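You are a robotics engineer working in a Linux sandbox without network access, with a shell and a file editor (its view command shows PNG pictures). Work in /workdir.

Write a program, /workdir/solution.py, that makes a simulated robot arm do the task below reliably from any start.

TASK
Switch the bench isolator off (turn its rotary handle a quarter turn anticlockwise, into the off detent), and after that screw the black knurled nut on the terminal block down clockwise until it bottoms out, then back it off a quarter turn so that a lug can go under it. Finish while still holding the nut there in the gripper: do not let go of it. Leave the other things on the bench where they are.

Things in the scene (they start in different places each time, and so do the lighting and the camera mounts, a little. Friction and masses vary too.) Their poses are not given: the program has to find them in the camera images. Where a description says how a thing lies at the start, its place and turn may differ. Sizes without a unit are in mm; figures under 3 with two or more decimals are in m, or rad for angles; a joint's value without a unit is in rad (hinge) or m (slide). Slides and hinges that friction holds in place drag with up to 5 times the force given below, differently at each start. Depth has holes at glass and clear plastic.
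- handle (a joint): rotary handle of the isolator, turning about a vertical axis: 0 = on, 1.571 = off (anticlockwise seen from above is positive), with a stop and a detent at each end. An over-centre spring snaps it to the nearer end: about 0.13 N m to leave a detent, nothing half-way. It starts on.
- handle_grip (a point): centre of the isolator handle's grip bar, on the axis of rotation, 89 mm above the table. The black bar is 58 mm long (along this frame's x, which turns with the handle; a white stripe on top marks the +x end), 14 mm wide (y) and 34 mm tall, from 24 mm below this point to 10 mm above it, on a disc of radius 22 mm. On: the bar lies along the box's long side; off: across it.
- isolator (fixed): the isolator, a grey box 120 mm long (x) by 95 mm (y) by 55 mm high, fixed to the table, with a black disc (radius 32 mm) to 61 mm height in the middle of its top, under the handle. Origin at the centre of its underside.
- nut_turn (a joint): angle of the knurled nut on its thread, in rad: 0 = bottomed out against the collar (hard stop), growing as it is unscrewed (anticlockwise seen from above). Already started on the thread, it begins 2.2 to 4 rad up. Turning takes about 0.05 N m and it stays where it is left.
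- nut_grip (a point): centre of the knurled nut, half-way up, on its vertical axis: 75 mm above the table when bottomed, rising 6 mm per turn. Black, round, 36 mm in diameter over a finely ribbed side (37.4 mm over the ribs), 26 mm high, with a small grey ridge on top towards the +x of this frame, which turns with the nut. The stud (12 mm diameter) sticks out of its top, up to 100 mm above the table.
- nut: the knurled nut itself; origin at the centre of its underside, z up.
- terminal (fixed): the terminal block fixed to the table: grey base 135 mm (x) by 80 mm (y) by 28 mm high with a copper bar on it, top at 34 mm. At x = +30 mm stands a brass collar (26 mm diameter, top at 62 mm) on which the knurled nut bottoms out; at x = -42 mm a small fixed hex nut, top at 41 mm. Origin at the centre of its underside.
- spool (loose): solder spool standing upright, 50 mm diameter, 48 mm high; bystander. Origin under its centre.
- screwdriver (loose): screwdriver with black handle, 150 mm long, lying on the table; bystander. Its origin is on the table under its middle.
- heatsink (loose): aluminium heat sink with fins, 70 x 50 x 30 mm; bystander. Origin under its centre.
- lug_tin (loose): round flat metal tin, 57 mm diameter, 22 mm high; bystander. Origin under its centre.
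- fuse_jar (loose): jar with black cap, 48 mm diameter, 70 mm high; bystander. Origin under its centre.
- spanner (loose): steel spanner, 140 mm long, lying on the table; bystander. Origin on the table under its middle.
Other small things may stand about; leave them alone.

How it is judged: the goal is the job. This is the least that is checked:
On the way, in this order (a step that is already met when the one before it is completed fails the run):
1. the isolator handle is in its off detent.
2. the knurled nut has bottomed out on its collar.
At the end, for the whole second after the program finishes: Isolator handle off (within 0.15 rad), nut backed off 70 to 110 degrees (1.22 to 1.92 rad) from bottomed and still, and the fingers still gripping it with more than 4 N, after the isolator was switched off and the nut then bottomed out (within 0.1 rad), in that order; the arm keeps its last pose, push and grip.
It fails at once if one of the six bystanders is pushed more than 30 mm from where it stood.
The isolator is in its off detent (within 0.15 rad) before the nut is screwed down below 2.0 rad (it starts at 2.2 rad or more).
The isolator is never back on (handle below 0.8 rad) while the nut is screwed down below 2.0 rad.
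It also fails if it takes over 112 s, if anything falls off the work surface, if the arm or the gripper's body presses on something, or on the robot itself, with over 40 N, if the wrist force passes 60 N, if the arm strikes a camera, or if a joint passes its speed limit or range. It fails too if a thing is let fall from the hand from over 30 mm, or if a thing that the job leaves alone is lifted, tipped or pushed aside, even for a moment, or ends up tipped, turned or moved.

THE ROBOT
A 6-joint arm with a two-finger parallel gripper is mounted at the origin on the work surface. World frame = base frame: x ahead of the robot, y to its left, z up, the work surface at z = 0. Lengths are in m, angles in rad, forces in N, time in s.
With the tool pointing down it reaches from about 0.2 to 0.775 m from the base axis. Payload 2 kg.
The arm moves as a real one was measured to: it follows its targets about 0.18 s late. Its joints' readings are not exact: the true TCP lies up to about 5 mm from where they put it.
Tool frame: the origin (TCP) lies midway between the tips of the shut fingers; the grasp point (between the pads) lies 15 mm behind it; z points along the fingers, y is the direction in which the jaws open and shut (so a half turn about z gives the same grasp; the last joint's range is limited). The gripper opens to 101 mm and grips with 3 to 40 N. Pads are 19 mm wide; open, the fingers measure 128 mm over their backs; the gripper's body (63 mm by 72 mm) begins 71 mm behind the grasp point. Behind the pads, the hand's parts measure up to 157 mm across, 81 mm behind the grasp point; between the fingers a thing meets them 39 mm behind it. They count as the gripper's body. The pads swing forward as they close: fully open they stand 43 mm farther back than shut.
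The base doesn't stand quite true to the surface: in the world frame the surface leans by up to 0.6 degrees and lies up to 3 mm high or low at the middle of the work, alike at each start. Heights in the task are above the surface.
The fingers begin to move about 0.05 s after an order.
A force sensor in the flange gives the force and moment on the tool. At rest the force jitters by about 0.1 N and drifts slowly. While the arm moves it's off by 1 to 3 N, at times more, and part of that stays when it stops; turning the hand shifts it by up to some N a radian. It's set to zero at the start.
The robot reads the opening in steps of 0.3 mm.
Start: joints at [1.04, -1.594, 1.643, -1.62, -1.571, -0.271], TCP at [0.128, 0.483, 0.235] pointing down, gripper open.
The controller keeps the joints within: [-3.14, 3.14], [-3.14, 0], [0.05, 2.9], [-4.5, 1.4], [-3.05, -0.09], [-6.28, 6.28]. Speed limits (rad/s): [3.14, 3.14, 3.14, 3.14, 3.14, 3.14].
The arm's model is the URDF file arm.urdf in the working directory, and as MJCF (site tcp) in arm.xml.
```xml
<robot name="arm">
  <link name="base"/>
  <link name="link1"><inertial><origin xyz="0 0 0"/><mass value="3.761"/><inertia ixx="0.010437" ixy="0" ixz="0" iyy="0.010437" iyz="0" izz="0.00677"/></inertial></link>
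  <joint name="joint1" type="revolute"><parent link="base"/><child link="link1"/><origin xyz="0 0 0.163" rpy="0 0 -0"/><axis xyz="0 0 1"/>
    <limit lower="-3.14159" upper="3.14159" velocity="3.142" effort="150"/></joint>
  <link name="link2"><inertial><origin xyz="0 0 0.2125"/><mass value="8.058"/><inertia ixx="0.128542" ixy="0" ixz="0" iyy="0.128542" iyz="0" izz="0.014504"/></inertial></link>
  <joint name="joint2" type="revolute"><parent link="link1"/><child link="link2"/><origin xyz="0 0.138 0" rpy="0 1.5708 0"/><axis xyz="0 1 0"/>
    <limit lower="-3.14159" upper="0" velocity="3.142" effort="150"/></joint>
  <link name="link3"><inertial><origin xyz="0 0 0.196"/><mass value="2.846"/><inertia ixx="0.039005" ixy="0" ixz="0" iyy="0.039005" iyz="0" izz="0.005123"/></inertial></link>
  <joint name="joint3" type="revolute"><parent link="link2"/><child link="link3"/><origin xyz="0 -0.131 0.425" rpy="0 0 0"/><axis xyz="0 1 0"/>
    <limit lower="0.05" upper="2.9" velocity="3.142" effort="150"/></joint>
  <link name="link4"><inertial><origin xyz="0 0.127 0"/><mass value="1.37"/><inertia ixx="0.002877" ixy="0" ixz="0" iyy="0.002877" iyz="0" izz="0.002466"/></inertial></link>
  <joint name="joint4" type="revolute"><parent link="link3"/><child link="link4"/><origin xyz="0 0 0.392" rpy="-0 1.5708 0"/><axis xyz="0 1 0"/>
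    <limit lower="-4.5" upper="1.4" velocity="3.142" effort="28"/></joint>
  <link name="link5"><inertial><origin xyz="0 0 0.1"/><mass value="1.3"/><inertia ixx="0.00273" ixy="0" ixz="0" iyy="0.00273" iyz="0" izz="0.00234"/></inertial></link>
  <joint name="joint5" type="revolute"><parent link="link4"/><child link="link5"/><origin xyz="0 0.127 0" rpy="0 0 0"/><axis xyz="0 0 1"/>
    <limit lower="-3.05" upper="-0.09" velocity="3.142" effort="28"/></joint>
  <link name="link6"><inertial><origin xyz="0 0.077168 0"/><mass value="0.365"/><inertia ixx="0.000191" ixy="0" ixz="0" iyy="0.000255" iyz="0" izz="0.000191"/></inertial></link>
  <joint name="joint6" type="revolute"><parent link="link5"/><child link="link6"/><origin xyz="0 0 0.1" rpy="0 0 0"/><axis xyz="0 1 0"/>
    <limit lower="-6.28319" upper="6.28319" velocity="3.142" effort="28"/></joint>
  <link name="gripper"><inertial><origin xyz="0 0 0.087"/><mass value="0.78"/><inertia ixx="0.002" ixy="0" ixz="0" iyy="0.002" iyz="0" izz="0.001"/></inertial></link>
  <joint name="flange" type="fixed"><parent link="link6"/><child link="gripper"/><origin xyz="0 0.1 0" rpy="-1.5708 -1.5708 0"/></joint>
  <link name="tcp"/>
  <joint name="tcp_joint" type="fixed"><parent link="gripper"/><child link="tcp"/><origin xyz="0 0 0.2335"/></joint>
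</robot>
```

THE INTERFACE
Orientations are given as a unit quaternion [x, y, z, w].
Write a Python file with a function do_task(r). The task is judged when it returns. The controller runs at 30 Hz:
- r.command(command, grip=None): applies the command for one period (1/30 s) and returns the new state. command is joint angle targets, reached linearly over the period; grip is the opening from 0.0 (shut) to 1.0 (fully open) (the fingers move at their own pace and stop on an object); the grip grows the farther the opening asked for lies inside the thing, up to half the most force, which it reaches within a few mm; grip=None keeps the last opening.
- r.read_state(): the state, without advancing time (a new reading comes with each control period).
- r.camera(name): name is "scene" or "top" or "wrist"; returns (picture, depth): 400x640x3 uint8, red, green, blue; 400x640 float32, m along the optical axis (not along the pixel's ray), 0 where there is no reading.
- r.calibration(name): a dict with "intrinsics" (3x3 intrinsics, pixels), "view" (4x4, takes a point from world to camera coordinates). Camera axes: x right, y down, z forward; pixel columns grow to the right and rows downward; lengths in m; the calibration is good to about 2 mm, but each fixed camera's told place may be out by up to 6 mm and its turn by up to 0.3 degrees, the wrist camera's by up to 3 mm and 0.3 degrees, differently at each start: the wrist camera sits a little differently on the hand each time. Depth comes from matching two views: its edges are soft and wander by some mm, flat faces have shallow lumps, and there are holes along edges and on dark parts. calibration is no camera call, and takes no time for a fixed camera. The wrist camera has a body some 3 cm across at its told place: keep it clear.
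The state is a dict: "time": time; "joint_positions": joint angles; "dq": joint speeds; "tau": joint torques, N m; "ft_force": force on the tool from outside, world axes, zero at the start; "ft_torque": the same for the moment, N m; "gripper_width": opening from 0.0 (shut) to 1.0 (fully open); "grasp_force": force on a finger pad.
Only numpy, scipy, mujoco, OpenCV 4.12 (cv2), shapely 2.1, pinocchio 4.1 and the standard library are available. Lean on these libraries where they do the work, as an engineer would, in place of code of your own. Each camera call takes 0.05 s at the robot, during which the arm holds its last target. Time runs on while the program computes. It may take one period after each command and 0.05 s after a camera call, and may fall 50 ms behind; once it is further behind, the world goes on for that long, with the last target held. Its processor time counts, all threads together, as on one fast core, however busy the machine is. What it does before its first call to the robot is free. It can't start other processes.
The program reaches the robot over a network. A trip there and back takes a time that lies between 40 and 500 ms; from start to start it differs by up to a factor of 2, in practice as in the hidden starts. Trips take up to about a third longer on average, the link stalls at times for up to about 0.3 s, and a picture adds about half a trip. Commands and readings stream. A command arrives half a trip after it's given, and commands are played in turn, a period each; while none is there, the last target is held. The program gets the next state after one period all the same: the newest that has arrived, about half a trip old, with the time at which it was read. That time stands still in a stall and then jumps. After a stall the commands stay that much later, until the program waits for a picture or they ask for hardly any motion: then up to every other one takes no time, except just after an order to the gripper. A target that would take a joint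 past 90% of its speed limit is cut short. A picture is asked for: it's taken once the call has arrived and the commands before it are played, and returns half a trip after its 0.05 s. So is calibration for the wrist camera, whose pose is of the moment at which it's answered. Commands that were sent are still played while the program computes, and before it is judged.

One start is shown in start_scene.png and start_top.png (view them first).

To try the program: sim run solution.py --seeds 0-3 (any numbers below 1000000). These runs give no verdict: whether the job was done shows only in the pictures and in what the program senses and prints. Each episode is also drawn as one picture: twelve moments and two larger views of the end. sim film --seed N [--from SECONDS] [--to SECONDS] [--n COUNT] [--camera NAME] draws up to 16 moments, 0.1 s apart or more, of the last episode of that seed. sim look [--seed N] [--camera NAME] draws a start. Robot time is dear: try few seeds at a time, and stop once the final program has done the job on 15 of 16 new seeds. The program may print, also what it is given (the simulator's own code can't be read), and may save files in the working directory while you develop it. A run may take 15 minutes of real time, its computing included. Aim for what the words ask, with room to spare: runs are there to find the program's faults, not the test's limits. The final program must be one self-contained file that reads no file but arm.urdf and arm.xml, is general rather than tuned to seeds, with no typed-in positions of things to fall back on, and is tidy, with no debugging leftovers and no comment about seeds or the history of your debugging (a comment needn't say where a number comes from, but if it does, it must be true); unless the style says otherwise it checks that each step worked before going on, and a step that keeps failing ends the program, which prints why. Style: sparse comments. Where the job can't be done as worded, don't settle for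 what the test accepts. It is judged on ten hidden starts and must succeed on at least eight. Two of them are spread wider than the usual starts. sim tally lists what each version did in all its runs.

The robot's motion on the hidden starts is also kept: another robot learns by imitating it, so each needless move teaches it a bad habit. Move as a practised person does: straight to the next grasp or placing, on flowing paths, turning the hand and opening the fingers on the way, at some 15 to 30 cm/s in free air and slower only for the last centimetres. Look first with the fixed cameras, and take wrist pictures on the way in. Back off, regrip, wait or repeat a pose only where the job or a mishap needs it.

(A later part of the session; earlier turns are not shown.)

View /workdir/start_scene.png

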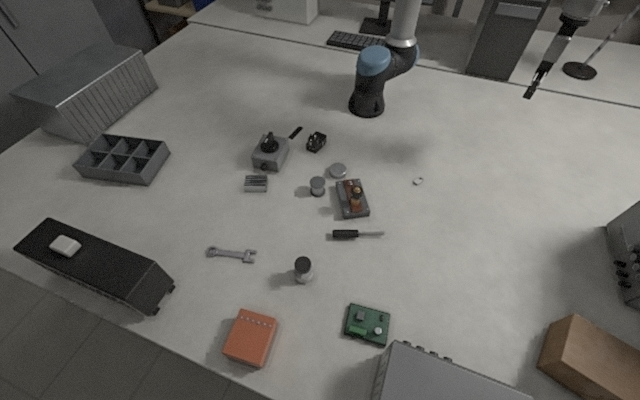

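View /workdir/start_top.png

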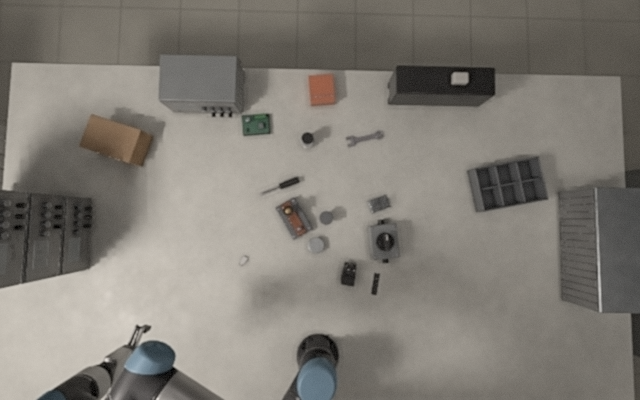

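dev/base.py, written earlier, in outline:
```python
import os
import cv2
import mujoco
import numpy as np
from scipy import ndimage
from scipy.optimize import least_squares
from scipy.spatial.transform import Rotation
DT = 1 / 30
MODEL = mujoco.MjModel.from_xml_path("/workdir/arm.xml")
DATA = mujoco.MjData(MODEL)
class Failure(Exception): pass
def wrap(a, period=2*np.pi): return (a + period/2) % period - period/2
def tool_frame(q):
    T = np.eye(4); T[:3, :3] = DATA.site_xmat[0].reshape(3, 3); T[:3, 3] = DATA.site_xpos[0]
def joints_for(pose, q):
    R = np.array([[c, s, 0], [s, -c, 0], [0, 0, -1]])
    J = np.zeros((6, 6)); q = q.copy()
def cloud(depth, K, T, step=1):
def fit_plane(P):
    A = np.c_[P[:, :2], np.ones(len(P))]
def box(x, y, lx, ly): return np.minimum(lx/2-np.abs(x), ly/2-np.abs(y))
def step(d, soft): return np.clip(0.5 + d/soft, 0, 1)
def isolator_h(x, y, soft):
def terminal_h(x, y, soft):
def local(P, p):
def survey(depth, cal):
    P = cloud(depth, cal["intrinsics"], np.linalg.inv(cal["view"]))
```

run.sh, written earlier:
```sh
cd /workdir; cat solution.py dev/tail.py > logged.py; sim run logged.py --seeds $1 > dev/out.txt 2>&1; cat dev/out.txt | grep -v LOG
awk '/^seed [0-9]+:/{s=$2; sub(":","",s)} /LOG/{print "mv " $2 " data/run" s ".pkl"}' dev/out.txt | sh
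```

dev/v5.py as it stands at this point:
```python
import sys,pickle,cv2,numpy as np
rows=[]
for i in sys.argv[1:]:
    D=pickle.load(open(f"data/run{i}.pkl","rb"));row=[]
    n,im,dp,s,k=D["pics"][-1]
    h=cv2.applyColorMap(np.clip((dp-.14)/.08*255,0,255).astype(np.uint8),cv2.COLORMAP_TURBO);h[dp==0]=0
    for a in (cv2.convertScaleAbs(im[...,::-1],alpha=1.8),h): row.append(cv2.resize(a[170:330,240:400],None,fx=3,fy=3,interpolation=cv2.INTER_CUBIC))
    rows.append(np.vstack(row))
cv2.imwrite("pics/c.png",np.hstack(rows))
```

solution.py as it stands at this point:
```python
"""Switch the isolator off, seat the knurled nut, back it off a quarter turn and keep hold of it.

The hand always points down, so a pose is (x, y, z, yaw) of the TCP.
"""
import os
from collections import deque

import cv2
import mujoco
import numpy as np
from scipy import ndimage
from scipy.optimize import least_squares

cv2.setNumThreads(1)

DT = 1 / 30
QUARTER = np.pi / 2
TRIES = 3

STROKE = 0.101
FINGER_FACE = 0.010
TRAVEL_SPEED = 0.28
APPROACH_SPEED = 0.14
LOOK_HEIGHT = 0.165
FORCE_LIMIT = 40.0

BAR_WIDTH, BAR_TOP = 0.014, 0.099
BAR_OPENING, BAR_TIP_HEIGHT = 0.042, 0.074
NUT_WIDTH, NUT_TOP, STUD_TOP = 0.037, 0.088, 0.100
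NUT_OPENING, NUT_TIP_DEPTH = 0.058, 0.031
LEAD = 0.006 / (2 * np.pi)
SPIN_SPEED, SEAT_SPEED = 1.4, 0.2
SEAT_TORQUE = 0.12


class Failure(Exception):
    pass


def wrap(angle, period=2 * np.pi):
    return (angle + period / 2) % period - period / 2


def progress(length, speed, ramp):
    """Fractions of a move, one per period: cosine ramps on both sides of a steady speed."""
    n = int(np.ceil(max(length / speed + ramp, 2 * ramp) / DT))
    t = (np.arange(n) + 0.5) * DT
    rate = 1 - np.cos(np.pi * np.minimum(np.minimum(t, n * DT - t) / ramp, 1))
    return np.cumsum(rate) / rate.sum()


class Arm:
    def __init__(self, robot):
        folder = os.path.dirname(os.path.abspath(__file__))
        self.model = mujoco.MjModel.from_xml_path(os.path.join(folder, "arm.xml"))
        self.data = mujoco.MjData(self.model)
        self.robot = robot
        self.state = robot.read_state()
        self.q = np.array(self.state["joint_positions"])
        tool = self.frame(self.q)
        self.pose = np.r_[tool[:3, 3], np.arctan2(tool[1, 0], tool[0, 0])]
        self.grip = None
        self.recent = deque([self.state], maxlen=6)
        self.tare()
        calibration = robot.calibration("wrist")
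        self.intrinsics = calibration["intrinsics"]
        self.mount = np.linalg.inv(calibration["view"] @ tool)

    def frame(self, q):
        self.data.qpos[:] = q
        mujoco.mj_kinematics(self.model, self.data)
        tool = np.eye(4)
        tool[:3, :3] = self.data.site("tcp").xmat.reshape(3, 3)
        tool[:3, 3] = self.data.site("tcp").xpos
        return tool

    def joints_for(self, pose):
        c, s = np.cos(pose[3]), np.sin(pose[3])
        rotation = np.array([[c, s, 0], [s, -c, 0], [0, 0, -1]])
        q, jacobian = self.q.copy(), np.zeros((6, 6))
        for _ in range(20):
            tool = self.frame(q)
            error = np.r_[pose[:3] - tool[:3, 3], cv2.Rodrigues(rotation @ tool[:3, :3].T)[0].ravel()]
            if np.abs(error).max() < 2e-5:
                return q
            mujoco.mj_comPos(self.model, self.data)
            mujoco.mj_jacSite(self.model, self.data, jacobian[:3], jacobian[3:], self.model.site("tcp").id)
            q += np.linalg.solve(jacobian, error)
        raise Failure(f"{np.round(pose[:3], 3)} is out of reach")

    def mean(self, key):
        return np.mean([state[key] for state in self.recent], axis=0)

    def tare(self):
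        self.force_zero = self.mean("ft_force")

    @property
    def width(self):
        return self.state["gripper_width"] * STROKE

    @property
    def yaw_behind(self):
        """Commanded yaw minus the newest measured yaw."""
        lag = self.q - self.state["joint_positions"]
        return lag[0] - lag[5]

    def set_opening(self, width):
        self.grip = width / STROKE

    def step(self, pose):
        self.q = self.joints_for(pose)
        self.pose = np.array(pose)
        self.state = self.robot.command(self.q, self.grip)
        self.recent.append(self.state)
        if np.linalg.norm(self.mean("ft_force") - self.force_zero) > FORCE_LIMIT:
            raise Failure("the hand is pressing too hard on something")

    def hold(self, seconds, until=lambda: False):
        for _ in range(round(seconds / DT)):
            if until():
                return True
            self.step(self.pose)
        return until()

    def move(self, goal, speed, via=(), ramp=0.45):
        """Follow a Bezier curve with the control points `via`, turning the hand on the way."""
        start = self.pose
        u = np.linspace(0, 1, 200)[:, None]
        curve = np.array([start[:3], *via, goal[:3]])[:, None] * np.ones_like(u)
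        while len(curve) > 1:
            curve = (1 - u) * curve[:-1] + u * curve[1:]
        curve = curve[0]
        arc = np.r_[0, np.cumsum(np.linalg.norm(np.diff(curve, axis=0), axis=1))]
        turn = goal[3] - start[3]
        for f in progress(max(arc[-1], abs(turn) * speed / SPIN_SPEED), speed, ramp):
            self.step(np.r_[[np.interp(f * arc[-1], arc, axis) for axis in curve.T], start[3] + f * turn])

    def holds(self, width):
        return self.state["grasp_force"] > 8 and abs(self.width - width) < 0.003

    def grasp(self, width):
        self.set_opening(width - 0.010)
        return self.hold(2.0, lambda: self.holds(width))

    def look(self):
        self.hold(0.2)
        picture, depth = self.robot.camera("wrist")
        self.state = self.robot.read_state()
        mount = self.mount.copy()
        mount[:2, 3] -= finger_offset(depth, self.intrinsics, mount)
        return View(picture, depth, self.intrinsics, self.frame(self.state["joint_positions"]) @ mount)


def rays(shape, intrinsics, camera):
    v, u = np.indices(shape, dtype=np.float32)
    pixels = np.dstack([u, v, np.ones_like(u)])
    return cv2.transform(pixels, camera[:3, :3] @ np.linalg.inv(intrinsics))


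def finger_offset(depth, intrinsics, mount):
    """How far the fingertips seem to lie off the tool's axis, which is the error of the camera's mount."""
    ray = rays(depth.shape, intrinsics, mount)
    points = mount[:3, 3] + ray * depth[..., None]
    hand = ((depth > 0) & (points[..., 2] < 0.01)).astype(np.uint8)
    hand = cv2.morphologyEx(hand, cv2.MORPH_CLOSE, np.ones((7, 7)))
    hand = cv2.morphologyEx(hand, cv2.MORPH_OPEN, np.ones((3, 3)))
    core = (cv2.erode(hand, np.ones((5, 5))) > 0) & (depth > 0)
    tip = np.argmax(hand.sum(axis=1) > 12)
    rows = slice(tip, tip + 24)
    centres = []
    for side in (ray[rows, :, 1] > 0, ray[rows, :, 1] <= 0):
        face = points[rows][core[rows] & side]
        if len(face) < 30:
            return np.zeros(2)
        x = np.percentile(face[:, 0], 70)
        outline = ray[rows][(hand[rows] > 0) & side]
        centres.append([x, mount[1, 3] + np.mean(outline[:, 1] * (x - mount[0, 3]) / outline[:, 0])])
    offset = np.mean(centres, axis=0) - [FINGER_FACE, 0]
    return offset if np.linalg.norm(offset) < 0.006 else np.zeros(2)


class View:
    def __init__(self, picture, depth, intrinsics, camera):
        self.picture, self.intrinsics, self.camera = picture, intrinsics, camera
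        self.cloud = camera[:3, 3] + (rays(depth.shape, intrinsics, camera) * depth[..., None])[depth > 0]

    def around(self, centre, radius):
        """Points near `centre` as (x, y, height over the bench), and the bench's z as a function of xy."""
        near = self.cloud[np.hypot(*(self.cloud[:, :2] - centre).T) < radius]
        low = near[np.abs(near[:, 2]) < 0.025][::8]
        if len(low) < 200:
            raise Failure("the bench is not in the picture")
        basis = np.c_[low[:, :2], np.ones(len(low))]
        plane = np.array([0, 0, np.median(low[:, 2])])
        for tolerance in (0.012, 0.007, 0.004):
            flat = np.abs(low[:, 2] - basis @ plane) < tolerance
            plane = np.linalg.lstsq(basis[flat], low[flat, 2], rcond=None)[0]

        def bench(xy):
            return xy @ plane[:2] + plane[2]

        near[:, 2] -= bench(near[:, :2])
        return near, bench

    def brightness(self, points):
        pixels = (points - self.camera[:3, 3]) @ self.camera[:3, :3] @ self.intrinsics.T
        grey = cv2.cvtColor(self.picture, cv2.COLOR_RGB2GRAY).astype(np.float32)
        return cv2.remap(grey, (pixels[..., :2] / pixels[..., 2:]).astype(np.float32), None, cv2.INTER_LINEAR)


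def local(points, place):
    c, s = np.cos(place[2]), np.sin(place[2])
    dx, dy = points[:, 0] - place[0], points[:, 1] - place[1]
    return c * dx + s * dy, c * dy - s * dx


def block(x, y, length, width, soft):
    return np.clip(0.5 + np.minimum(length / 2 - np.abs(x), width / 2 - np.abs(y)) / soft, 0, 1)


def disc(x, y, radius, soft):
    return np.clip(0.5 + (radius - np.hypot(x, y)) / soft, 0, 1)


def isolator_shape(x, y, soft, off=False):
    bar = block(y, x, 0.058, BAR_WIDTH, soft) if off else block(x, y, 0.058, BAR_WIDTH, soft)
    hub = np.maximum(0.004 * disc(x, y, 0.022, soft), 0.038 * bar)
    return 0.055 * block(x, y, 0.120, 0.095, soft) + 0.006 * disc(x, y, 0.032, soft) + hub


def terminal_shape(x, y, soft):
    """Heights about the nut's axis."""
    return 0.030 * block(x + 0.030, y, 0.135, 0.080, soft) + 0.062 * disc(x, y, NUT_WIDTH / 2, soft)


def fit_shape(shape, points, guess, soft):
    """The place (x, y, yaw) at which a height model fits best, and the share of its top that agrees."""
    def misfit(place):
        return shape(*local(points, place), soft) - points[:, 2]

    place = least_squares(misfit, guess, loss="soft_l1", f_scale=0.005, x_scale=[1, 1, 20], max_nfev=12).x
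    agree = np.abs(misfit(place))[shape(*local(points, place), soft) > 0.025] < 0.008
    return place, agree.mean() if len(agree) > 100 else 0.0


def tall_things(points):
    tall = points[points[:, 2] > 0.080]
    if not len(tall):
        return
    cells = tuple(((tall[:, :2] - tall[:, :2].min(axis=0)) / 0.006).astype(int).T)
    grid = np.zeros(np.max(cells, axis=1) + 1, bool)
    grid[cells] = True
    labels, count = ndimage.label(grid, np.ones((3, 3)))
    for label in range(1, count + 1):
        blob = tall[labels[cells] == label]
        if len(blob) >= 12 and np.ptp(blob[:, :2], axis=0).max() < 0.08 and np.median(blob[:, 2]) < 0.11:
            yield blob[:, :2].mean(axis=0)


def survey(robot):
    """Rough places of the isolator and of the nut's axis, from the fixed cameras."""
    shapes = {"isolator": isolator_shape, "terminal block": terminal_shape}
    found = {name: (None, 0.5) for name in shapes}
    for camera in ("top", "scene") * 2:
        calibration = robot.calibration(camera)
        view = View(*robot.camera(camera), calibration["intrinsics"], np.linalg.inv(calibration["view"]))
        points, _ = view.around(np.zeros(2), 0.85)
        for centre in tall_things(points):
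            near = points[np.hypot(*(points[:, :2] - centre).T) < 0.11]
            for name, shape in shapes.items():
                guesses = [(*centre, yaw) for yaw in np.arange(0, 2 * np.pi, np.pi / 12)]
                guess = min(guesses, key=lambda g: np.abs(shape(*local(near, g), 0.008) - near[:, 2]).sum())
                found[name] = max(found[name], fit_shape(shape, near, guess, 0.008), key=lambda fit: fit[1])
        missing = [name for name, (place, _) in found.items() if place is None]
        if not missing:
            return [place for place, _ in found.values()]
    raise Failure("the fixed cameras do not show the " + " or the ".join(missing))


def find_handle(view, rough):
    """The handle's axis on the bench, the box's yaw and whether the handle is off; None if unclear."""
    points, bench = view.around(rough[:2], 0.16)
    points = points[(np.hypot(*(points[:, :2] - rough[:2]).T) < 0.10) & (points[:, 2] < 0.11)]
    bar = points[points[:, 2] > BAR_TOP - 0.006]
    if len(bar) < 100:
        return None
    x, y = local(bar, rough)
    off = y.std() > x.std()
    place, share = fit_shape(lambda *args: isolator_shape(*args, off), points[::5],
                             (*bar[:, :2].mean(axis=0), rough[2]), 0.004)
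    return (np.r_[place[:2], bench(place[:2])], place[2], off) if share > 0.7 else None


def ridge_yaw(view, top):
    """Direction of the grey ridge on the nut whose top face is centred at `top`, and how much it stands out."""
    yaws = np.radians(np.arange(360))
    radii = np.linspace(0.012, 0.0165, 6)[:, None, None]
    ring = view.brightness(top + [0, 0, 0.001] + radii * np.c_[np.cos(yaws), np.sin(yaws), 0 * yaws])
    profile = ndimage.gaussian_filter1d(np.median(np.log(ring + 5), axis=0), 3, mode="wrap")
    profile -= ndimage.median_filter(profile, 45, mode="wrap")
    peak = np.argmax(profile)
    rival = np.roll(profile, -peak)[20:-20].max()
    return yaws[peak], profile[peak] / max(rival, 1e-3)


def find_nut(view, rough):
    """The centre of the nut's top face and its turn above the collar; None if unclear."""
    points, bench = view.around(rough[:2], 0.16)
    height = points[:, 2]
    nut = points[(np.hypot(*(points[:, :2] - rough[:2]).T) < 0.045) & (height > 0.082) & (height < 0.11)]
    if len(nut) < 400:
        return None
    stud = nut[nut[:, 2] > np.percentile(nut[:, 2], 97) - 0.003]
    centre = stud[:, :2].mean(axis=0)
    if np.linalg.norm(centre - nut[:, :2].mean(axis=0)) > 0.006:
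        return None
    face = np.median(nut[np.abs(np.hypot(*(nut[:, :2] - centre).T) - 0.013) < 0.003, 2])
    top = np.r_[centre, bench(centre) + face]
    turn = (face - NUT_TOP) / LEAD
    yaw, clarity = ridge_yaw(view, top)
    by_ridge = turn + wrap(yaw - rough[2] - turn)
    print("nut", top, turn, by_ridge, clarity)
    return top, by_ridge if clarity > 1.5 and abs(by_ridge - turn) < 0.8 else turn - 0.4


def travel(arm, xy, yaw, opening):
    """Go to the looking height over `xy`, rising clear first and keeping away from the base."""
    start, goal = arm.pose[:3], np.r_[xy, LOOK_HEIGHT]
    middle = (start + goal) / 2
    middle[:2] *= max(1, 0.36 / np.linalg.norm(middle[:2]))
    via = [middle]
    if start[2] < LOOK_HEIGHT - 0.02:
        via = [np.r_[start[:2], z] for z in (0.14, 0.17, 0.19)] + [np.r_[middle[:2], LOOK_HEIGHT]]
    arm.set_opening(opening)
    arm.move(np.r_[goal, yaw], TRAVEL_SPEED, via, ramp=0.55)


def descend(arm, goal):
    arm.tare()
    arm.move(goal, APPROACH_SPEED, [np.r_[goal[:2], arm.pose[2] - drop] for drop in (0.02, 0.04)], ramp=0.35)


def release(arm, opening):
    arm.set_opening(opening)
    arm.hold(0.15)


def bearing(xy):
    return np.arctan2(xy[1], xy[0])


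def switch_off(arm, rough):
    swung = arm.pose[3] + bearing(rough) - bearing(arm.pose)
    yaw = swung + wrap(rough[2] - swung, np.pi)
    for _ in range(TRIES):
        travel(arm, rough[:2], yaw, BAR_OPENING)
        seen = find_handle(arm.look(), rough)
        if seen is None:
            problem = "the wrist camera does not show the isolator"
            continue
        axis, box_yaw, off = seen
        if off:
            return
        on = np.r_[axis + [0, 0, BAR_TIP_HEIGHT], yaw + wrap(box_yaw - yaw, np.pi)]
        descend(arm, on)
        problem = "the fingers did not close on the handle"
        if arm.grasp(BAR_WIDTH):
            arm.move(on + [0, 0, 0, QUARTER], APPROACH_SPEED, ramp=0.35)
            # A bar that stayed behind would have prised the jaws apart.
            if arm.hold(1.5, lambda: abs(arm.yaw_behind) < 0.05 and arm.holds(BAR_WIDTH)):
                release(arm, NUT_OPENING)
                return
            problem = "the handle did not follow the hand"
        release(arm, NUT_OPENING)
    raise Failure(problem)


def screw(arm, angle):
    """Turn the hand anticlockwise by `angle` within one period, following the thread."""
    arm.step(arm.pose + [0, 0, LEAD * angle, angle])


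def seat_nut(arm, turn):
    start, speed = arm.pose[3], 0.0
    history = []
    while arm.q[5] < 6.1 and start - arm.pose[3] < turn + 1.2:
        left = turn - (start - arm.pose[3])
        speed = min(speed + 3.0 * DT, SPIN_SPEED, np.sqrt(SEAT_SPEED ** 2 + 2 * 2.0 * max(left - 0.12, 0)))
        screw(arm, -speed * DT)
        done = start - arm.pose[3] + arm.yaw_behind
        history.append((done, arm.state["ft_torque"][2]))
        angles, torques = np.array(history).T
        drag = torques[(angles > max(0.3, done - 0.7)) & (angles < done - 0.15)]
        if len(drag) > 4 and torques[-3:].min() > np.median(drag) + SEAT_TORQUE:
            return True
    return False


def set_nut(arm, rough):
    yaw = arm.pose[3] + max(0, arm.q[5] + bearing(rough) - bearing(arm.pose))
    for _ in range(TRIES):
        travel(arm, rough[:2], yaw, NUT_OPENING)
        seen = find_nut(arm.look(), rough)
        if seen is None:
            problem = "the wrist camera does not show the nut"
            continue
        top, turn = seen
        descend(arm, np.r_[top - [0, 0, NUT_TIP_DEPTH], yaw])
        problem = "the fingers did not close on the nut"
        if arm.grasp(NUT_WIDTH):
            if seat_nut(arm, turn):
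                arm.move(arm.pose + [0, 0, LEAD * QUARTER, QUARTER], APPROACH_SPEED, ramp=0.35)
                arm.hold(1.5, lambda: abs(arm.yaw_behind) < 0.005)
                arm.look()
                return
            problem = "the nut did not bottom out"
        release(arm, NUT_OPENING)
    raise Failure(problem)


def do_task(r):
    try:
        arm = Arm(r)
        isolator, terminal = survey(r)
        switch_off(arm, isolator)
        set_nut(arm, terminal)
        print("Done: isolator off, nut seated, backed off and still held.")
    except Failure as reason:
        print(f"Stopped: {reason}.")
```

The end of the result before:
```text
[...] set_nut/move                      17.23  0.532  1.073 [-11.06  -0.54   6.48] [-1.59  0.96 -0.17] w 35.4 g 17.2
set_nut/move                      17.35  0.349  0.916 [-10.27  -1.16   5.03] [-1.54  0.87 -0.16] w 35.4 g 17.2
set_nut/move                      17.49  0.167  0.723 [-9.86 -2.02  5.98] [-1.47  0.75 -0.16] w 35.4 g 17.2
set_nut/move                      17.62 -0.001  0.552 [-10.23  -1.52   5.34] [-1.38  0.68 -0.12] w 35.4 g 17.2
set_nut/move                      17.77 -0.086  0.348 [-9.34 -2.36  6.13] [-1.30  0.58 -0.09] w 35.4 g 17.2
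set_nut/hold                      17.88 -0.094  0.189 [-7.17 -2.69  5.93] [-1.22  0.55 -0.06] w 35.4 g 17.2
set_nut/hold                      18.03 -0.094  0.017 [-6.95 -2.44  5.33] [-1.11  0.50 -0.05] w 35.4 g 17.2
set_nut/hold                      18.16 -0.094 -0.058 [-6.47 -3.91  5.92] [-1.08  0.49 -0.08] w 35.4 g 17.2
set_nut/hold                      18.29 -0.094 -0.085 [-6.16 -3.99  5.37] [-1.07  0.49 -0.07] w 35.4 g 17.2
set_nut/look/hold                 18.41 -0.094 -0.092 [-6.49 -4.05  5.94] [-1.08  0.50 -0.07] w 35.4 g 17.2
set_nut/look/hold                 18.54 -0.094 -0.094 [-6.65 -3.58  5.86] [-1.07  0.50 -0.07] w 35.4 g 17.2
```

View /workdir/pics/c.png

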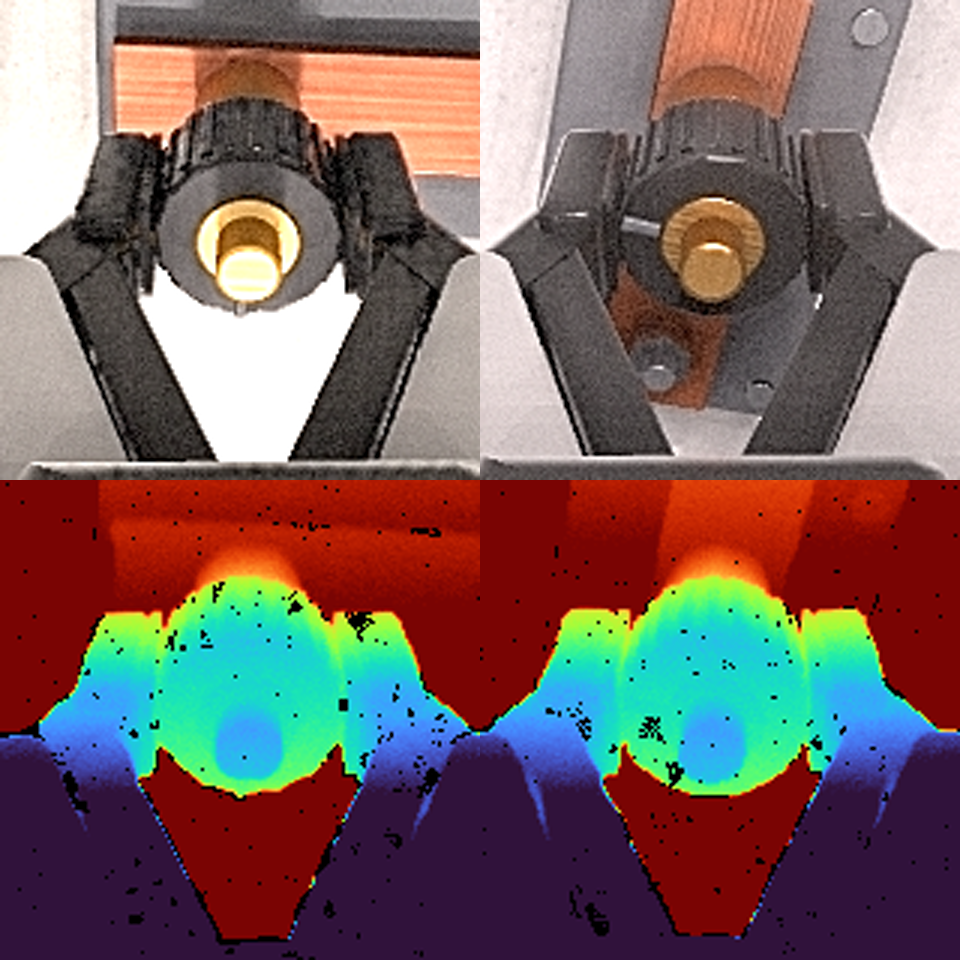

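```bash
cd /workdir; cat > dev/t3.py <<'E'
import sys,pickle;sys.path.insert(0,"dev")
from base import *
np.set_printoptions(precision=2,suppress=True,linewidth=200,sign=" ",floatmode="fixed")
D=pickle.load(open(f"data/run{sys.argv[1]}.pkl","rb"))
P={k:s for n,_,_,s,k in D["pics"] if n=="wrist"}
L=D["log"]
for i,(tag,q,g,s) in enumerate(L):
    e=lambda s:(tool_frame(s["joint_positions"])[:3,3]-tool_frame(q)[:3,3])*1e3
    if "look" in tag or "grasp" in tag or any("grasp" in L[j][0] for j in range(max(0,i-9),i)) or ("seat" in tag and i%10==0):
        print(f"{tag:28s} {s['time']:6.2f}",e(s),s["ft_force"],f"w {s['gripper_width']*101:.1f} g {s['grasp_force']:.1f}")
    if i+1 in P: print("   after pic",P[i+1]["time"],e(P[i+1]))
E
python dev/t3.py 0
```

```text
switch_off/look/hold           3.05 [-37.36  27.40   6.13] [  6.66 -13.03  -0.33] w 42.0 g 0.0
switch_off/look/hold           3.08 [-31.37  23.05   5.15] [  6.17 -11.42  -0.08] w 42.0 g 0.0
switch_off/look/hold           3.17 [-18.75  13.79   3.04] [  5.57 -12.45  -1.24] w 42.0 g 0.0
switch_off/look/hold           3.17 [-17.69  13.00   2.85] [  5.04 -12.76  -0.57] w 42.0 g 0.0
switch_off/look/hold           3.20 [-14.73  10.82   2.35] [  4.88 -13.30  -0.53] w 42.0 g 0.0
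switch_off/look/hold           3.23 [-11.33   8.30   1.77] [  5.89 -13.52  -0.91] w 42.0 g 0.0
   after pic 3.5833 [-0.32  0.21  0.02]
switch_off/grasp/hold          4.72 [  0.36   0.07  27.73] [  4.70 -13.30   0.25] w 42.0 g 0.0
switch_off/grasp/hold          4.74 [  0.31   0.05  24.52] [  4.69 -13.78  -0.50] w 42.0 g 0.0
switch_off/grasp/hold          4.78 [  0.23   0.04  20.38] [  4.30 -14.04  -0.18] w 42.0 g 0.0
switch_off/grasp/hold          4.83 [  0.13   0.02  14.76] [  4.83 -13.05  -1.06] w 42.0 g 0.0
switch_off/grasp/hold          4.86 [  0.07   0.01  11.52] [  4.72 -13.85  -1.17] w 42.0 g 0.0
switch_off/grasp/hold          4.89 [ 0.00  0.00  8.69] [  4.86 -12.64  -0.94] w 42.0 g 0.0
switch_off/grasp/hold          4.92 [-0.05 -0.01  6.39] [  4.92 -12.60  -0.91] w 42.0 g 0.0
switch_off/grasp/hold          4.96 [-0.08 -0.01  4.59] [  4.30 -12.88  -1.19] w 40.8 g 0.0
switch_off/grasp/hold          4.98 [-0.08 -0.01  3.56] [  4.75 -13.35  -0.95] w 38.0 g 0.0
switch_off/grasp/hold          5.02 [-0.04 -0.01  2.54] [  4.29 -13.27  -0.85] w 33.7 g 0.0
switch_off/grasp/hold          5.05 [-0.06 -0.01  1.75] [  4.56 -13.29  -0.30] w 29.4 g 0.0
switch_off/grasp/hold          5.08 [-0.06 -0.00  1.22] [  4.79 -13.32  -0.23] w 25.4 g 0.0
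switch_off/grasp/hold          5.12 [-0.05 -0.00  0.84] [  4.33 -13.35  -0.19] w 21.1 g 0.0
switch_off/grasp/hold          5.15 [-0.04 -0.00  0.58] [  4.08 -13.44  -0.34] w 16.8 g 0.0
switch_off/grasp/hold          5.18 [-0.09 -0.12  0.42] [ -3.00 -15.87  16.19] w 13.4 g 19.4
switch_off/move                5.21 [-0.11 -0.15  0.53] [ -0.30 -14.99   8.62] w 13.4 g 18.1
switch_off/move                5.22 [-0.11 -0.15  0.53] [ -0.54 -14.90   7.51] w 13.4 g 17.9
switch_off/move                5.26 [-0.09 -0.15  0.52] [ -0.94 -15.21   8.82] w 13.4 g 18.1
switch_off/move                5.32 [-0.09 -0.15  0.51] [ -1.47 -15.27   9.32] w 13.4 g 18.2
switch_off/move                5.35 [-0.09 -0.15  0.50] [ -1.16 -14.75   9.98] w 13.4 g 18.2
switch_off/move                5.39 [-0.09 -0.15  0.50] [ -1.57 -15.15   9.71] w 13.4 g 18.2
switch_off/move                5.42 [-0.09 -0.15  0.50] [ -1.51 -15.33   9.70] w 13.4 g 18.2
switch_off/move                5.45 [-0.09 -0.15  0.50] [ -1.57 -15.11   9.89] w 13.4 g 18.2
switch_off/move                5.48 [-0.08 -0.15  0.50] [ -1.47 -15.06   9.81] w 13.4 g 18.2
set_nut/look/hold              9.08 [  1.73  37.50   0.63] [ 1.98 -2.19  0.21] w 58.0 g 0.0
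set_nut/look/hold              9.12 [  1.45  30.83   0.45] [ 2.80 -2.45  0.26] w 58.0 g 0.0
set_nut/look/hold              9.12 [  1.45  30.83   0.45] [ 2.80 -2.45  0.26] w 58.0 g 0.0
set_nut/look/hold              9.12 [  1.39  29.27   0.41] [ 3.37 -1.56  0.57] w 58.0 g 0.0
set_nut/look/hold              9.16 [  1.13  23.47   0.29] [ 3.82 -1.48 -0.17] w 58.0 g 0.0
set_nut/look/hold              9.19 [  0.90  18.43   0.19] [ 3.33 -3.62  0.02] w 58.0 g 0.0
   after pic 9.6 [ 0.01  0.29 -0.01]
set_nut/grasp/hold            10.74 [ 0.32 -0.10 28.57] [ 3.47 -1.53 -0.10] w 58.0 g 0.0
set_nut/grasp/hold            10.78 [ 0.24 -0.08 24.19] [ 2.48 -1.75  0.06] w 58.0 g 0.0
set_nut/grasp/hold            10.81 [ 0.15 -0.05 20.18] [ 2.89 -1.96  0.05] w 58.0 g 0.0
set_nut/grasp/hold            10.87 [ 0.08 -0.02 14.03] [ 2.53 -1.65 -0.29] w 58.0 g 0.0
set_nut/grasp/hold            10.90 [ 0.04 -0.01 11.00] [ 3.92 -1.37 -0.87] w 58.0 g 0.0
set_nut/grasp/hold            10.93 [ 0.00 -0.00  8.41] [ 3.25 -1.79 -1.79] w 58.0 g 0.0
set_nut/grasp/hold            10.97 [-0.04  0.02  6.20] [ 3.78 -1.16 -0.97] w 58.0 g 0.0
set_nut/grasp/hold            11.01 [-0.08  0.04  4.10] [ 3.53 -1.51 -1.19] w 58.0 g 0.0
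set_nut/grasp/hold            11.04 [-0.03  0.01  2.96] [ 3.40 -1.75 -0.59] w 56.0 g 0.0
set_nut/grasp/hold            11.07 [-0.05  0.02  2.06] [ 2.66 -1.40 -1.38] w 52.0 g 0.0
set_nut/grasp/hold            11.11 [-0.06  0.03  1.42] [ 2.56 -1.88 -1.14] w 47.7 g 0.0
set_nut/grasp/hold            11.14 [-0.06  0.03  0.98] [ 2.21 -2.00 -0.46] w 43.4 g 0.0
set_nut/grasp/hold            11.15 [-0.05  0.03  0.89] [ 2.67 -1.67 -1.16] w 42.3 g 0.0
set_nut/grasp/hold            11.18 [-0.04  0.02  0.62] [ 2.85 -1.66 -1.16] w 38.3 g 0.0
set_nut/grasp/hold            11.22 [-0.24  0.25  0.45] [-6.67  4.26 15.49] w 35.4 g 16.9
set_nut/seat_nut/screw        11.28 [-0.25  0.27  0.55] [-5.00  2.40 11.16] w 35.4 g 16.5
set_nut/seat_nut/screw        11.32 [-0.24  0.27  0.56] [-5.61  2.50 11.52] w 35.4 g 16.5
set_nut/seat_nut/screw        11.35 [-0.23  0.27  0.57] [-5.60  2.82 11.92] w 35.4 g 16.5
set_nut/seat_nut/screw        11.38 [-0.23  0.27  0.57] [-5.97  2.69 12.19] w 35.4 g 16.5
set_nut/seat_nut/screw        11.42 [-0.23  0.27  0.58] [-5.88  2.44 12.43] w 35.4 g 16.5
set_nut/seat_nut/screw        11.45 [-0.23  0.27  0.60] [-6.06  3.03 12.49] w 35.4 g 16.6
set_nut/seat_nut/screw        11.47 [-0.22  0.27  0.63] [-5.80  2.86 12.30] w 35.4 g 16.6
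set_nut/seat_nut/screw        11.48 [-0.22  0.27  0.65] [-5.94  3.01 12.39] w 35.4 g 16.6
set_nut/seat_nut/screw        11.52 [-0.22  0.26  0.68] [-5.92  2.95 12.71] w 35.4 g 16.6
set_nut/seat_nut/screw        11.61 [-0.22  0.27  0.74] [-6.22  2.91 12.92] w 35.4 g 16.6
set_nut/seat_nut/screw        11.95 [-0.30  0.37  1.00] [-4.26  2.93 14.13] w 35.4 g 16.8
set_nut/seat_nut/screw        12.27 [-0.42  0.67  1.05] [-7.15  3.41 16.09] w 35.4 g 17.0
set_nut/seat_nut/screw        12.59 [-0.41  1.06  1.06] [-6.30  3.10 17.71] w 35.4 g 17.0
set_nut/seat_nut/screw        12.94 [-0.22  1.43  1.03] [-5.54  0.49 17.36] w 35.4 g 17.0
set_nut/seat_nut/screw        13.27 [ 0.08  1.67  1.06] [-5.58 -0.44 15.18] w 35.4 g 16.8
set_nut/seat_nut/screw        13.60 [ 0.46  1.74  1.09] [-4.10 -1.68 12.57] w 35.4 g 16.6
set_nut/seat_nut/screw        13.95 [ 0.83  1.61  1.03] [-5.01 -1.99  9.87] w 35.4 g 16.4
set_nut/seat_nut/screw        14.28 [ 1.07  1.36  0.82] [-2.97 -2.72  6.56] w 35.4 g 16.9
set_nut/seat_nut/screw        14.62 [ 1.15  1.21  0.70] [-2.80 -2.79  5.41] w 35.4 g 17.1
set_nut/seat_nut/screw        14.95 [ 1.17  1.14  0.69] [-2.82 -2.22  4.92] w 35.4 g 17.2
set_nut/seat_nut/screw        15.26 [ 1.18  1.09  0.70] [-3.12 -2.56  5.15] w 35.4 g 17.3
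set_nut/look/hold             17.54 [ 0.31  0.82  0.45] [-1.77 -9.44  8.62] w 35.4 g 18.2
set_nut/look/hold             17.57 [ 0.31  0.82  0.45] [-2.25 -9.43  8.00] w 35.4 g 18.2
set_nut/look/hold             17.58 [ 0.31  0.82  0.45] [-2.12 -9.25  8.14] w 35.4 g 18.2
set_nut/look/hold             17.62 [ 0.31  0.82  0.45] [-2.02 -9.34  7.75] w 35.4 g 18.2
set_nut/look/hold             17.65 [ 0.31  0.82  0.45] [-2.13 -9.51  7.55] w 35.4 g 18.2
set_nut/look/hold             17.69 [ 0.31  0.82  0.45] [-2.05 -9.18  7.68] w 35.4 g 18.2
   after pic 18.0667 [ 0.31  0.82  0.45]
```

```bash
cd /workdir; python - <<'E'
s=open("solution.py").read()
def rep(a,b):
    global s
    assert s.count(a)==1,a
    s=s.replace(a,b)
rep("FORCE_LIMIT = 40.0\n","FORCE_LIMIT = 45.0\nSENSOR_TO_PADS = 0.31\n")
rep("NUT_WIDTH, NUT_TOP, STUD_TOP = 0.037, 0.088, 0.100","NUT_WIDTH, NUT_TOP = 0.037, 0.088")
rep("NUT_OPENING, NUT_TIP_DEPTH = 0.058, 0.031\n","NUT_OPENING, NUT_TIP_DEPTH = 0.058, 0.031\nNUT_MEAN_START = 3.1\n")
rep("""        self.recent = deque([self.state], maxlen=6)
        self.tare()
""","""        self.loads = deque(maxlen=4)
""")
rep("""        self.mount = np.linalg.inv(calibration["view"] @ tool)
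""","""        self.mount = np.linalg.inv(calibration["view"] @ tool)
""")
rep('''    def mean(self, key):
        return np.mean([state[key] for state in self.recent], axis=0)

    def tare(self):
        self.force_zero = self.mean("ft_force")

    @property
    def width(self):
        return self.state["gripper_width"] * STROKE

''','')
rep('''        self.recent.append(self.state)
        if np.linalg.norm(self.mean("ft_force") - self.force_zero) > FORCE_LIMIT:
''','''        # The sideways load is taken from the moment, which drifts less than the force as the hand turns.
        sideways = np.linalg.norm(self.state["ft_torque"][:2]) / SENSOR_TO_PADS
        self.loads.append(np.hypot(sideways, self.state["ft_force"][2]))
        if min(self.loads) > FORCE_LIMIT:
''')
rep('''        return self.state["grasp_force"] > 8 and abs(self.width - width) < 0.003

    def grasp(self, width):
        self.set_opening(width - 0.010)
''','''        return self.state["grasp_force"] > 8 and abs(self.state["gripper_width"] * STROKE - width) < 0.004

    def grasp(self, width):
        self.hold(0.13)  # The arm lags: it has to finish its descent before the pads touch.
        self.set_opening(0.0)
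''')
rep('''        self.hold(0.2)
        picture, depth = self.robot.camera("wrist")
        self.state = self.robot.read_state()
        mount = self.mount.copy()
        mount[:2, 3] -= finger_offset(depth, self.intrinsics, mount)
        return View(picture, depth, self.intrinsics, self.frame(self.state["joint_positions"]) @ mount)
''','''        self.hold(1.2, self.arriving)
        picture, depth = self.robot.camera("wrist")
        self.state = self.robot.read_state()
        if self.state["grasp_force"] < 1:
            self.mount[:2, 3] -= finger_offset(depth, self.intrinsics, self.mount)
        return View(picture, depth, self.intrinsics, self.frame(self.state["joint_positions"]) @ self.mount)
''')
rep('''    def holds(self, width):''','''    def arriving(self):
        """Whether the arm is so near its target that it will be still when a picture is taken."""
        gap = np.linalg.norm(self.frame(self.state["joint_positions"])[:3, 3] - self.pose[:3])
        return gap < 0.003 and abs(self.yaw_behind) < 0.03

    def holds(self, width):''')
a=s.index("def ridge_yaw"); b=s.index("def find_nut")
s=s[:a]+'''def read_turn(view, top, block_yaw, expected):
    """The nut's turn, from the ridge on its top face (centred at `top`); None if the ridge is unclear.

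    The ridge points along the terminal block's x axis when the nut is seated.
    """
    yaws = np.radians(np.arange(360))
    radii = np.linspace(0.012, 0.0165, 6)[:, None, None]
    ring = view.brightness(top + [0, 0, 0.001] + radii * np.c_[np.cos(yaws), np.sin(yaws), 0 * yaws])
    profile = ndimage.gaussian_filter1d(np.median(np.log(ring + 5), axis=0), 3, mode="wrap")
    profile -= ndimage.median_filter(profile, 45, mode="wrap")
    behind_stud = np.abs(wrap(yaws - bearing(top - view.camera[:3, 3]))) < 0.5
    profile[behind_stud] = 0
    peak = np.argmax(profile)
    print("ridge", wrap(yaws[peak] - block_yaw - expected) + expected, expected, profile[peak], np.roll(profile, -peak)[20:-20].max())
    if profile[peak] < max(0.1, 2 * np.roll(profile, -peak)[20:-20].max()):
        return None
    return expected + wrap(yaws[peak] - block_yaw - expected)


'''+s[b:]
a=s.index("    top = np.r_[centre, bench(centre) + face]"); b=s.index("def travel")
s=s[:a]+'''    top = np.r_[centre, bench(centre) + face]
    by_height = (face - NUT_TOP) / LEAD
    by_ridge = read_turn(view, top, rough[2], by_height)
    if by_ridge is not None and abs(by_ridge - by_height) < 1.0:
        return top, by_ridge
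    return top, by_height - 0.4


'''+s[b:]
rep("via = [np.r_[start[:2], z] for z in (0.14, 0.17, 0.19)] + [np.r_[middle[:2], LOOK_HEIGHT]]","via = [np.r_[start[:2], z] for z in (0.135, 0.18)] + [np.r_[middle[:2], LOOK_HEIGHT]]")
rep("    arm.tare()\n","")
rep('''def bearing(xy):
    return np.arctan2(xy[1], xy[0])


''','')
rep('''def progress(''','''def bearing(xy):
    return np.arctan2(xy[1], xy[0])


def progress(''')
a=s.index("def screw("); b=s.index("def do_task")
s=s[:a]+'''def along_thread(pose, angle):
    return pose + [0, 0, LEAD * angle, angle]


def screw_down(arm, turn):
    """Spin the nut down by about `turn`, slowly at the end; True once the torque jumps at the collar."""
    start, speed = arm.pose[3], 0.0
    left, history = turn, []
    while left > -1.0 and arm.q[5] < 6.15:
        speed = min(speed + 3 * DT, SPIN_SPEED, np.sqrt(SEAT_SPEED ** 2 + 4 * max(left - 0.1, 0)))
        arm.step(along_thread(arm.pose, -speed * DT))
        left -= speed * DT
        done = start - arm.pose[3] + arm.yaw_behind
        history.append((done, arm.state["ft_torque"][2]))
        angles, torques = np.array(history).T
        drag = torques[(angles > max(0.3, done - 0.6)) & (angles < done - 0.15)]
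        if done > turn - 0.3 and len(drag) > 3 and torques[-3:].min() > np.median(drag) + SEAT_TORQUE:
            return True
    return False


def nut_approach_yaw(arm, rough):
    """The nearest yaw that keeps the ridge on the camera's side of the stud and leaves the wrist room to turn."""
    turns = np.arange(-np.pi, 2 * np.pi, 0.02)
    wrist = arm.q[5] + bearing(rough) - bearing(arm.pose) - turns
    good = (np.abs(wrap(arm.pose[3] + turns - rough[2] - NUT_MEAN_START)) < 1.4) & (wrist < 0.8)
    return arm.pose[3] + min(turns[good], key=abs)


def seat_nut(arm, rough):
    """Grip the nut and bottom it out; returns the centre of its top face there."""
    yaw = nut_approach_yaw(arm, rough)
    for _ in range(TRIES):
        travel(arm, rough[:2], yaw, NUT_OPENING)
        seen = find_nut(arm.look(), rough)
        if seen is None:
            problem = "the wrist camera does not show the nut"
            continue
        top, turn = seen
        seated = top - [0, 0, LEAD * turn]
        descend(arm, np.r_[top - [0, 0, NUT_TIP_DEPTH], yaw])
        problem = "the fingers did not close on the nut"
        if arm.grasp(NUT_WIDTH):
            if screw_down(arm, turn):
                return seated
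            turn = read_turn(arm.look(), seated, rough[2], 0.0)
            if turn is not None and abs(turn) < 0.08:
                return seated
            problem = "the nut did not bottom out"
        release(arm, NUT_OPENING)
    raise Failure(problem)


def back_off(arm, seated, block_yaw):
    """Unscrew the gripped nut to a quarter turn, making up for any slip that the ridge shows."""
    turn = 0.0
    for _ in range(TRIES):
        arm.move(along_thread(arm.pose, QUARTER - turn), APPROACH_SPEED, ramp=0.35)
        turn = read_turn(arm.look(), seated + [0, 0, LEAD * QUARTER], block_yaw, QUARTER)
        if not arm.holds(NUT_WIDTH):
            raise Failure("the fingers have lost the nut")
        if turn is None or not -0.2 < turn < QUARTER + 0.5:
            return "a quarter turn of the hand (its ridge could not be read)"
        if abs(turn - QUARTER) < 0.17:
            return f"{np.degrees(turn):.0f} degrees"
    raise Failure("the nut keeps slipping in the fingers")


'''+s[b:]
rep('''        set_nut(arm, terminal)
        print("Done: isolator off, nut seated, backed off and still held.")''','''        seated = seat_nut(arm, terminal)
        amount = back_off(arm, seated, terminal[2])
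        print(f"Done: isolator off; nut bottomed out, backed off by {amount} and still held.")''')
open("solution.py","w").write(s)
E
cat > dev/sum.py <<'E'
import sys,pickle;sys.path.insert(0,"dev")
from base import *
for i in sys.argv[1:]:
    D=pickle.load(open(f"data/run{i}.pkl","rb"));L=D["log"]
    tag=np.array([l[0] for l in L]);S=[l[3] for l in L]
    q6=np.array([s["joint_positions"][5] for s in S]);tz=np.array([s["ft_torque"][2] for s in S]);g=np.array([s["grasp_force"] for s in S])
    fz=np.array([s["ft_force"][2] for s in S]);fl=np.array([np.hypot(*s["ft_torque"][:2])/.31 for s in S]);w=np.array([s["gripper_width"]*101 for s in S])
    h=tag=="switch_off/move";n=np.char.find(tag,"screw_down")>=0;b=np.char.find(tag,"back_off")>=0
    k=np.where(n)[0];e=k[-1];base=np.median(tz[e-25:e-8]);peak=tz[e-3:e+18].max();back=np.median(tz[e+22:e+28])
    hit=q6[e-12+np.argmax(tz[e-12:e+5]>base+.07)]
    print(f"{i}: handle fz {fz[h].min():.0f}..{fz[h].max():.0f} lat {fl[h].max():.0f} wmax {w[h].max():.1f} | nut fz {fz[n].min():.0f}..{fz[n].max():.0f} lat {fl[n].max():.0f} grip {g[-1]:.1f} drag {(base-back)/2:.2f} rise {peak-base:.2f} hit_at {hit-q6[k[0]]:.2f} over {q6[e:].max()-hit:.2f} q6 {q6.min():.1f}..{q6.max():.1f} pics {len(D['pics'])} slow {np.sum(np.diff([L[j][1][5] for j in k])<.008)/30:.1f}s")
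E
sh dev/run.sh 2-5; python dev/sum.py 2 3 4 5; python dev/v5.py 2 3 4 5
```

View /workdir/pics/c.png

```text
seed 2: ran (19.02 s, 0.05 s of it while the program computed)
  peaks (forces smoothed over 0.04 s; joint_speed as a share of its limit): {'wrist_N': 12.87, 'joint_speed': 0.44}
  printed:
    ridge 3.2004247550332376 3.2888276780922556 0.5712886 0.07638264
    ridge 1.5423619656386247 1.5707963267948966 0.29547095 0.183707
    Done: isolator off; nut bottomed out, backed off by a quarter turn of the hand (its ridge could not be read) and still held.
seed 3: ran (20.04 s, 0.06 s of it while the program computed)
  peaks (forces smoothed over 0.04 s; joint_speed as a share of its limit): {'wrist_N': 8.0, 'joint_speed': 0.44}
  printed:
    ridge 2.9128941917741358 2.9010623508665674 0.8020072 0.052768946
    ridge 1.5689906677385013 1.5707963267948966 0.80331135 0.16082478
    Done: isolator off; nut bottomed out, backed off by 90 degrees and still held.
seed 4: ran (20.04 s, 0.05 s of it while the program computed)
  peaks (forces smoothed over 0.04 s; joint_speed as a share of its limit): {'wrist_N': 12.33, 'joint_speed': 0.44}
  printed:
    ridge 3.8499714896710575 4.111290163175703 0.59564495 0.03724408
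    ridge 1.6334033396382592 1.5707963267948966 0.3651018 0.04227686
    Done: isolator off; nut bottomed out, backed off by 94 degrees and still held.
seed 5: ran (20.85 s, 0.05 s of it while the program computed)
  peaks (forces smoothed over 0.04 s; joint_speed as a share of its limit): {'wrist_N': 12.1, 'joint_speed': 0.44}
  printed:
    ridge 3.4017466735158157 3.1797237248803256 0.77630067 0.058147192
    ridge 1.5167910813619399 1.5707963267948966 0.35808992 0.067840815
    Done: isolator off; nut bottomed out, backed off by 87 degrees and still held.
seed 2 drawn, picture: /workdir/pics/film_15_2.png
seed 3 drawn, picture: /workdir/pics/film_15_3.png
seed 4 drawn, picture: /workdir/pics/film_15_4.png
seed 5 drawn, picture: /workdir/pics/film_15_5.png
4 run
2: handle fz 2..5 lat 6 wmax 13.4 | nut fz 5..9 lat 10 grip 18.3 drag 0.06 rise 0.54 hit_at 3.22 over 0.07 q6 -1.9..1.4 pics 4 slow 1.1s
3: handle fz -1..7 lat 4 wmax 13.4 | nut fz 2..6 lat 4 grip 18.4 drag 0.06 rise 0.61 hit_at 2.91 over 0.11 q6 -2.6..1.4 pics 4 slow 1.1s
4: handle fz 4..7 lat 4 wmax 13.4 | nut fz 4..11 lat 9 grip 19.3 drag 0.05 rise 0.63 hit_at 3.83 over 0.10 q6 -2.2..1.8 pics 4 slow 1.0s
5: handle fz 6..8 lat 6 wmax 13.4 | nut fz 1..7 lat 6 grip 20.0 drag 0.05 rise 0.71 hit_at 3.39 over 0.09 q6 -2.3..2.1 pics 4 slow 1.0s
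```

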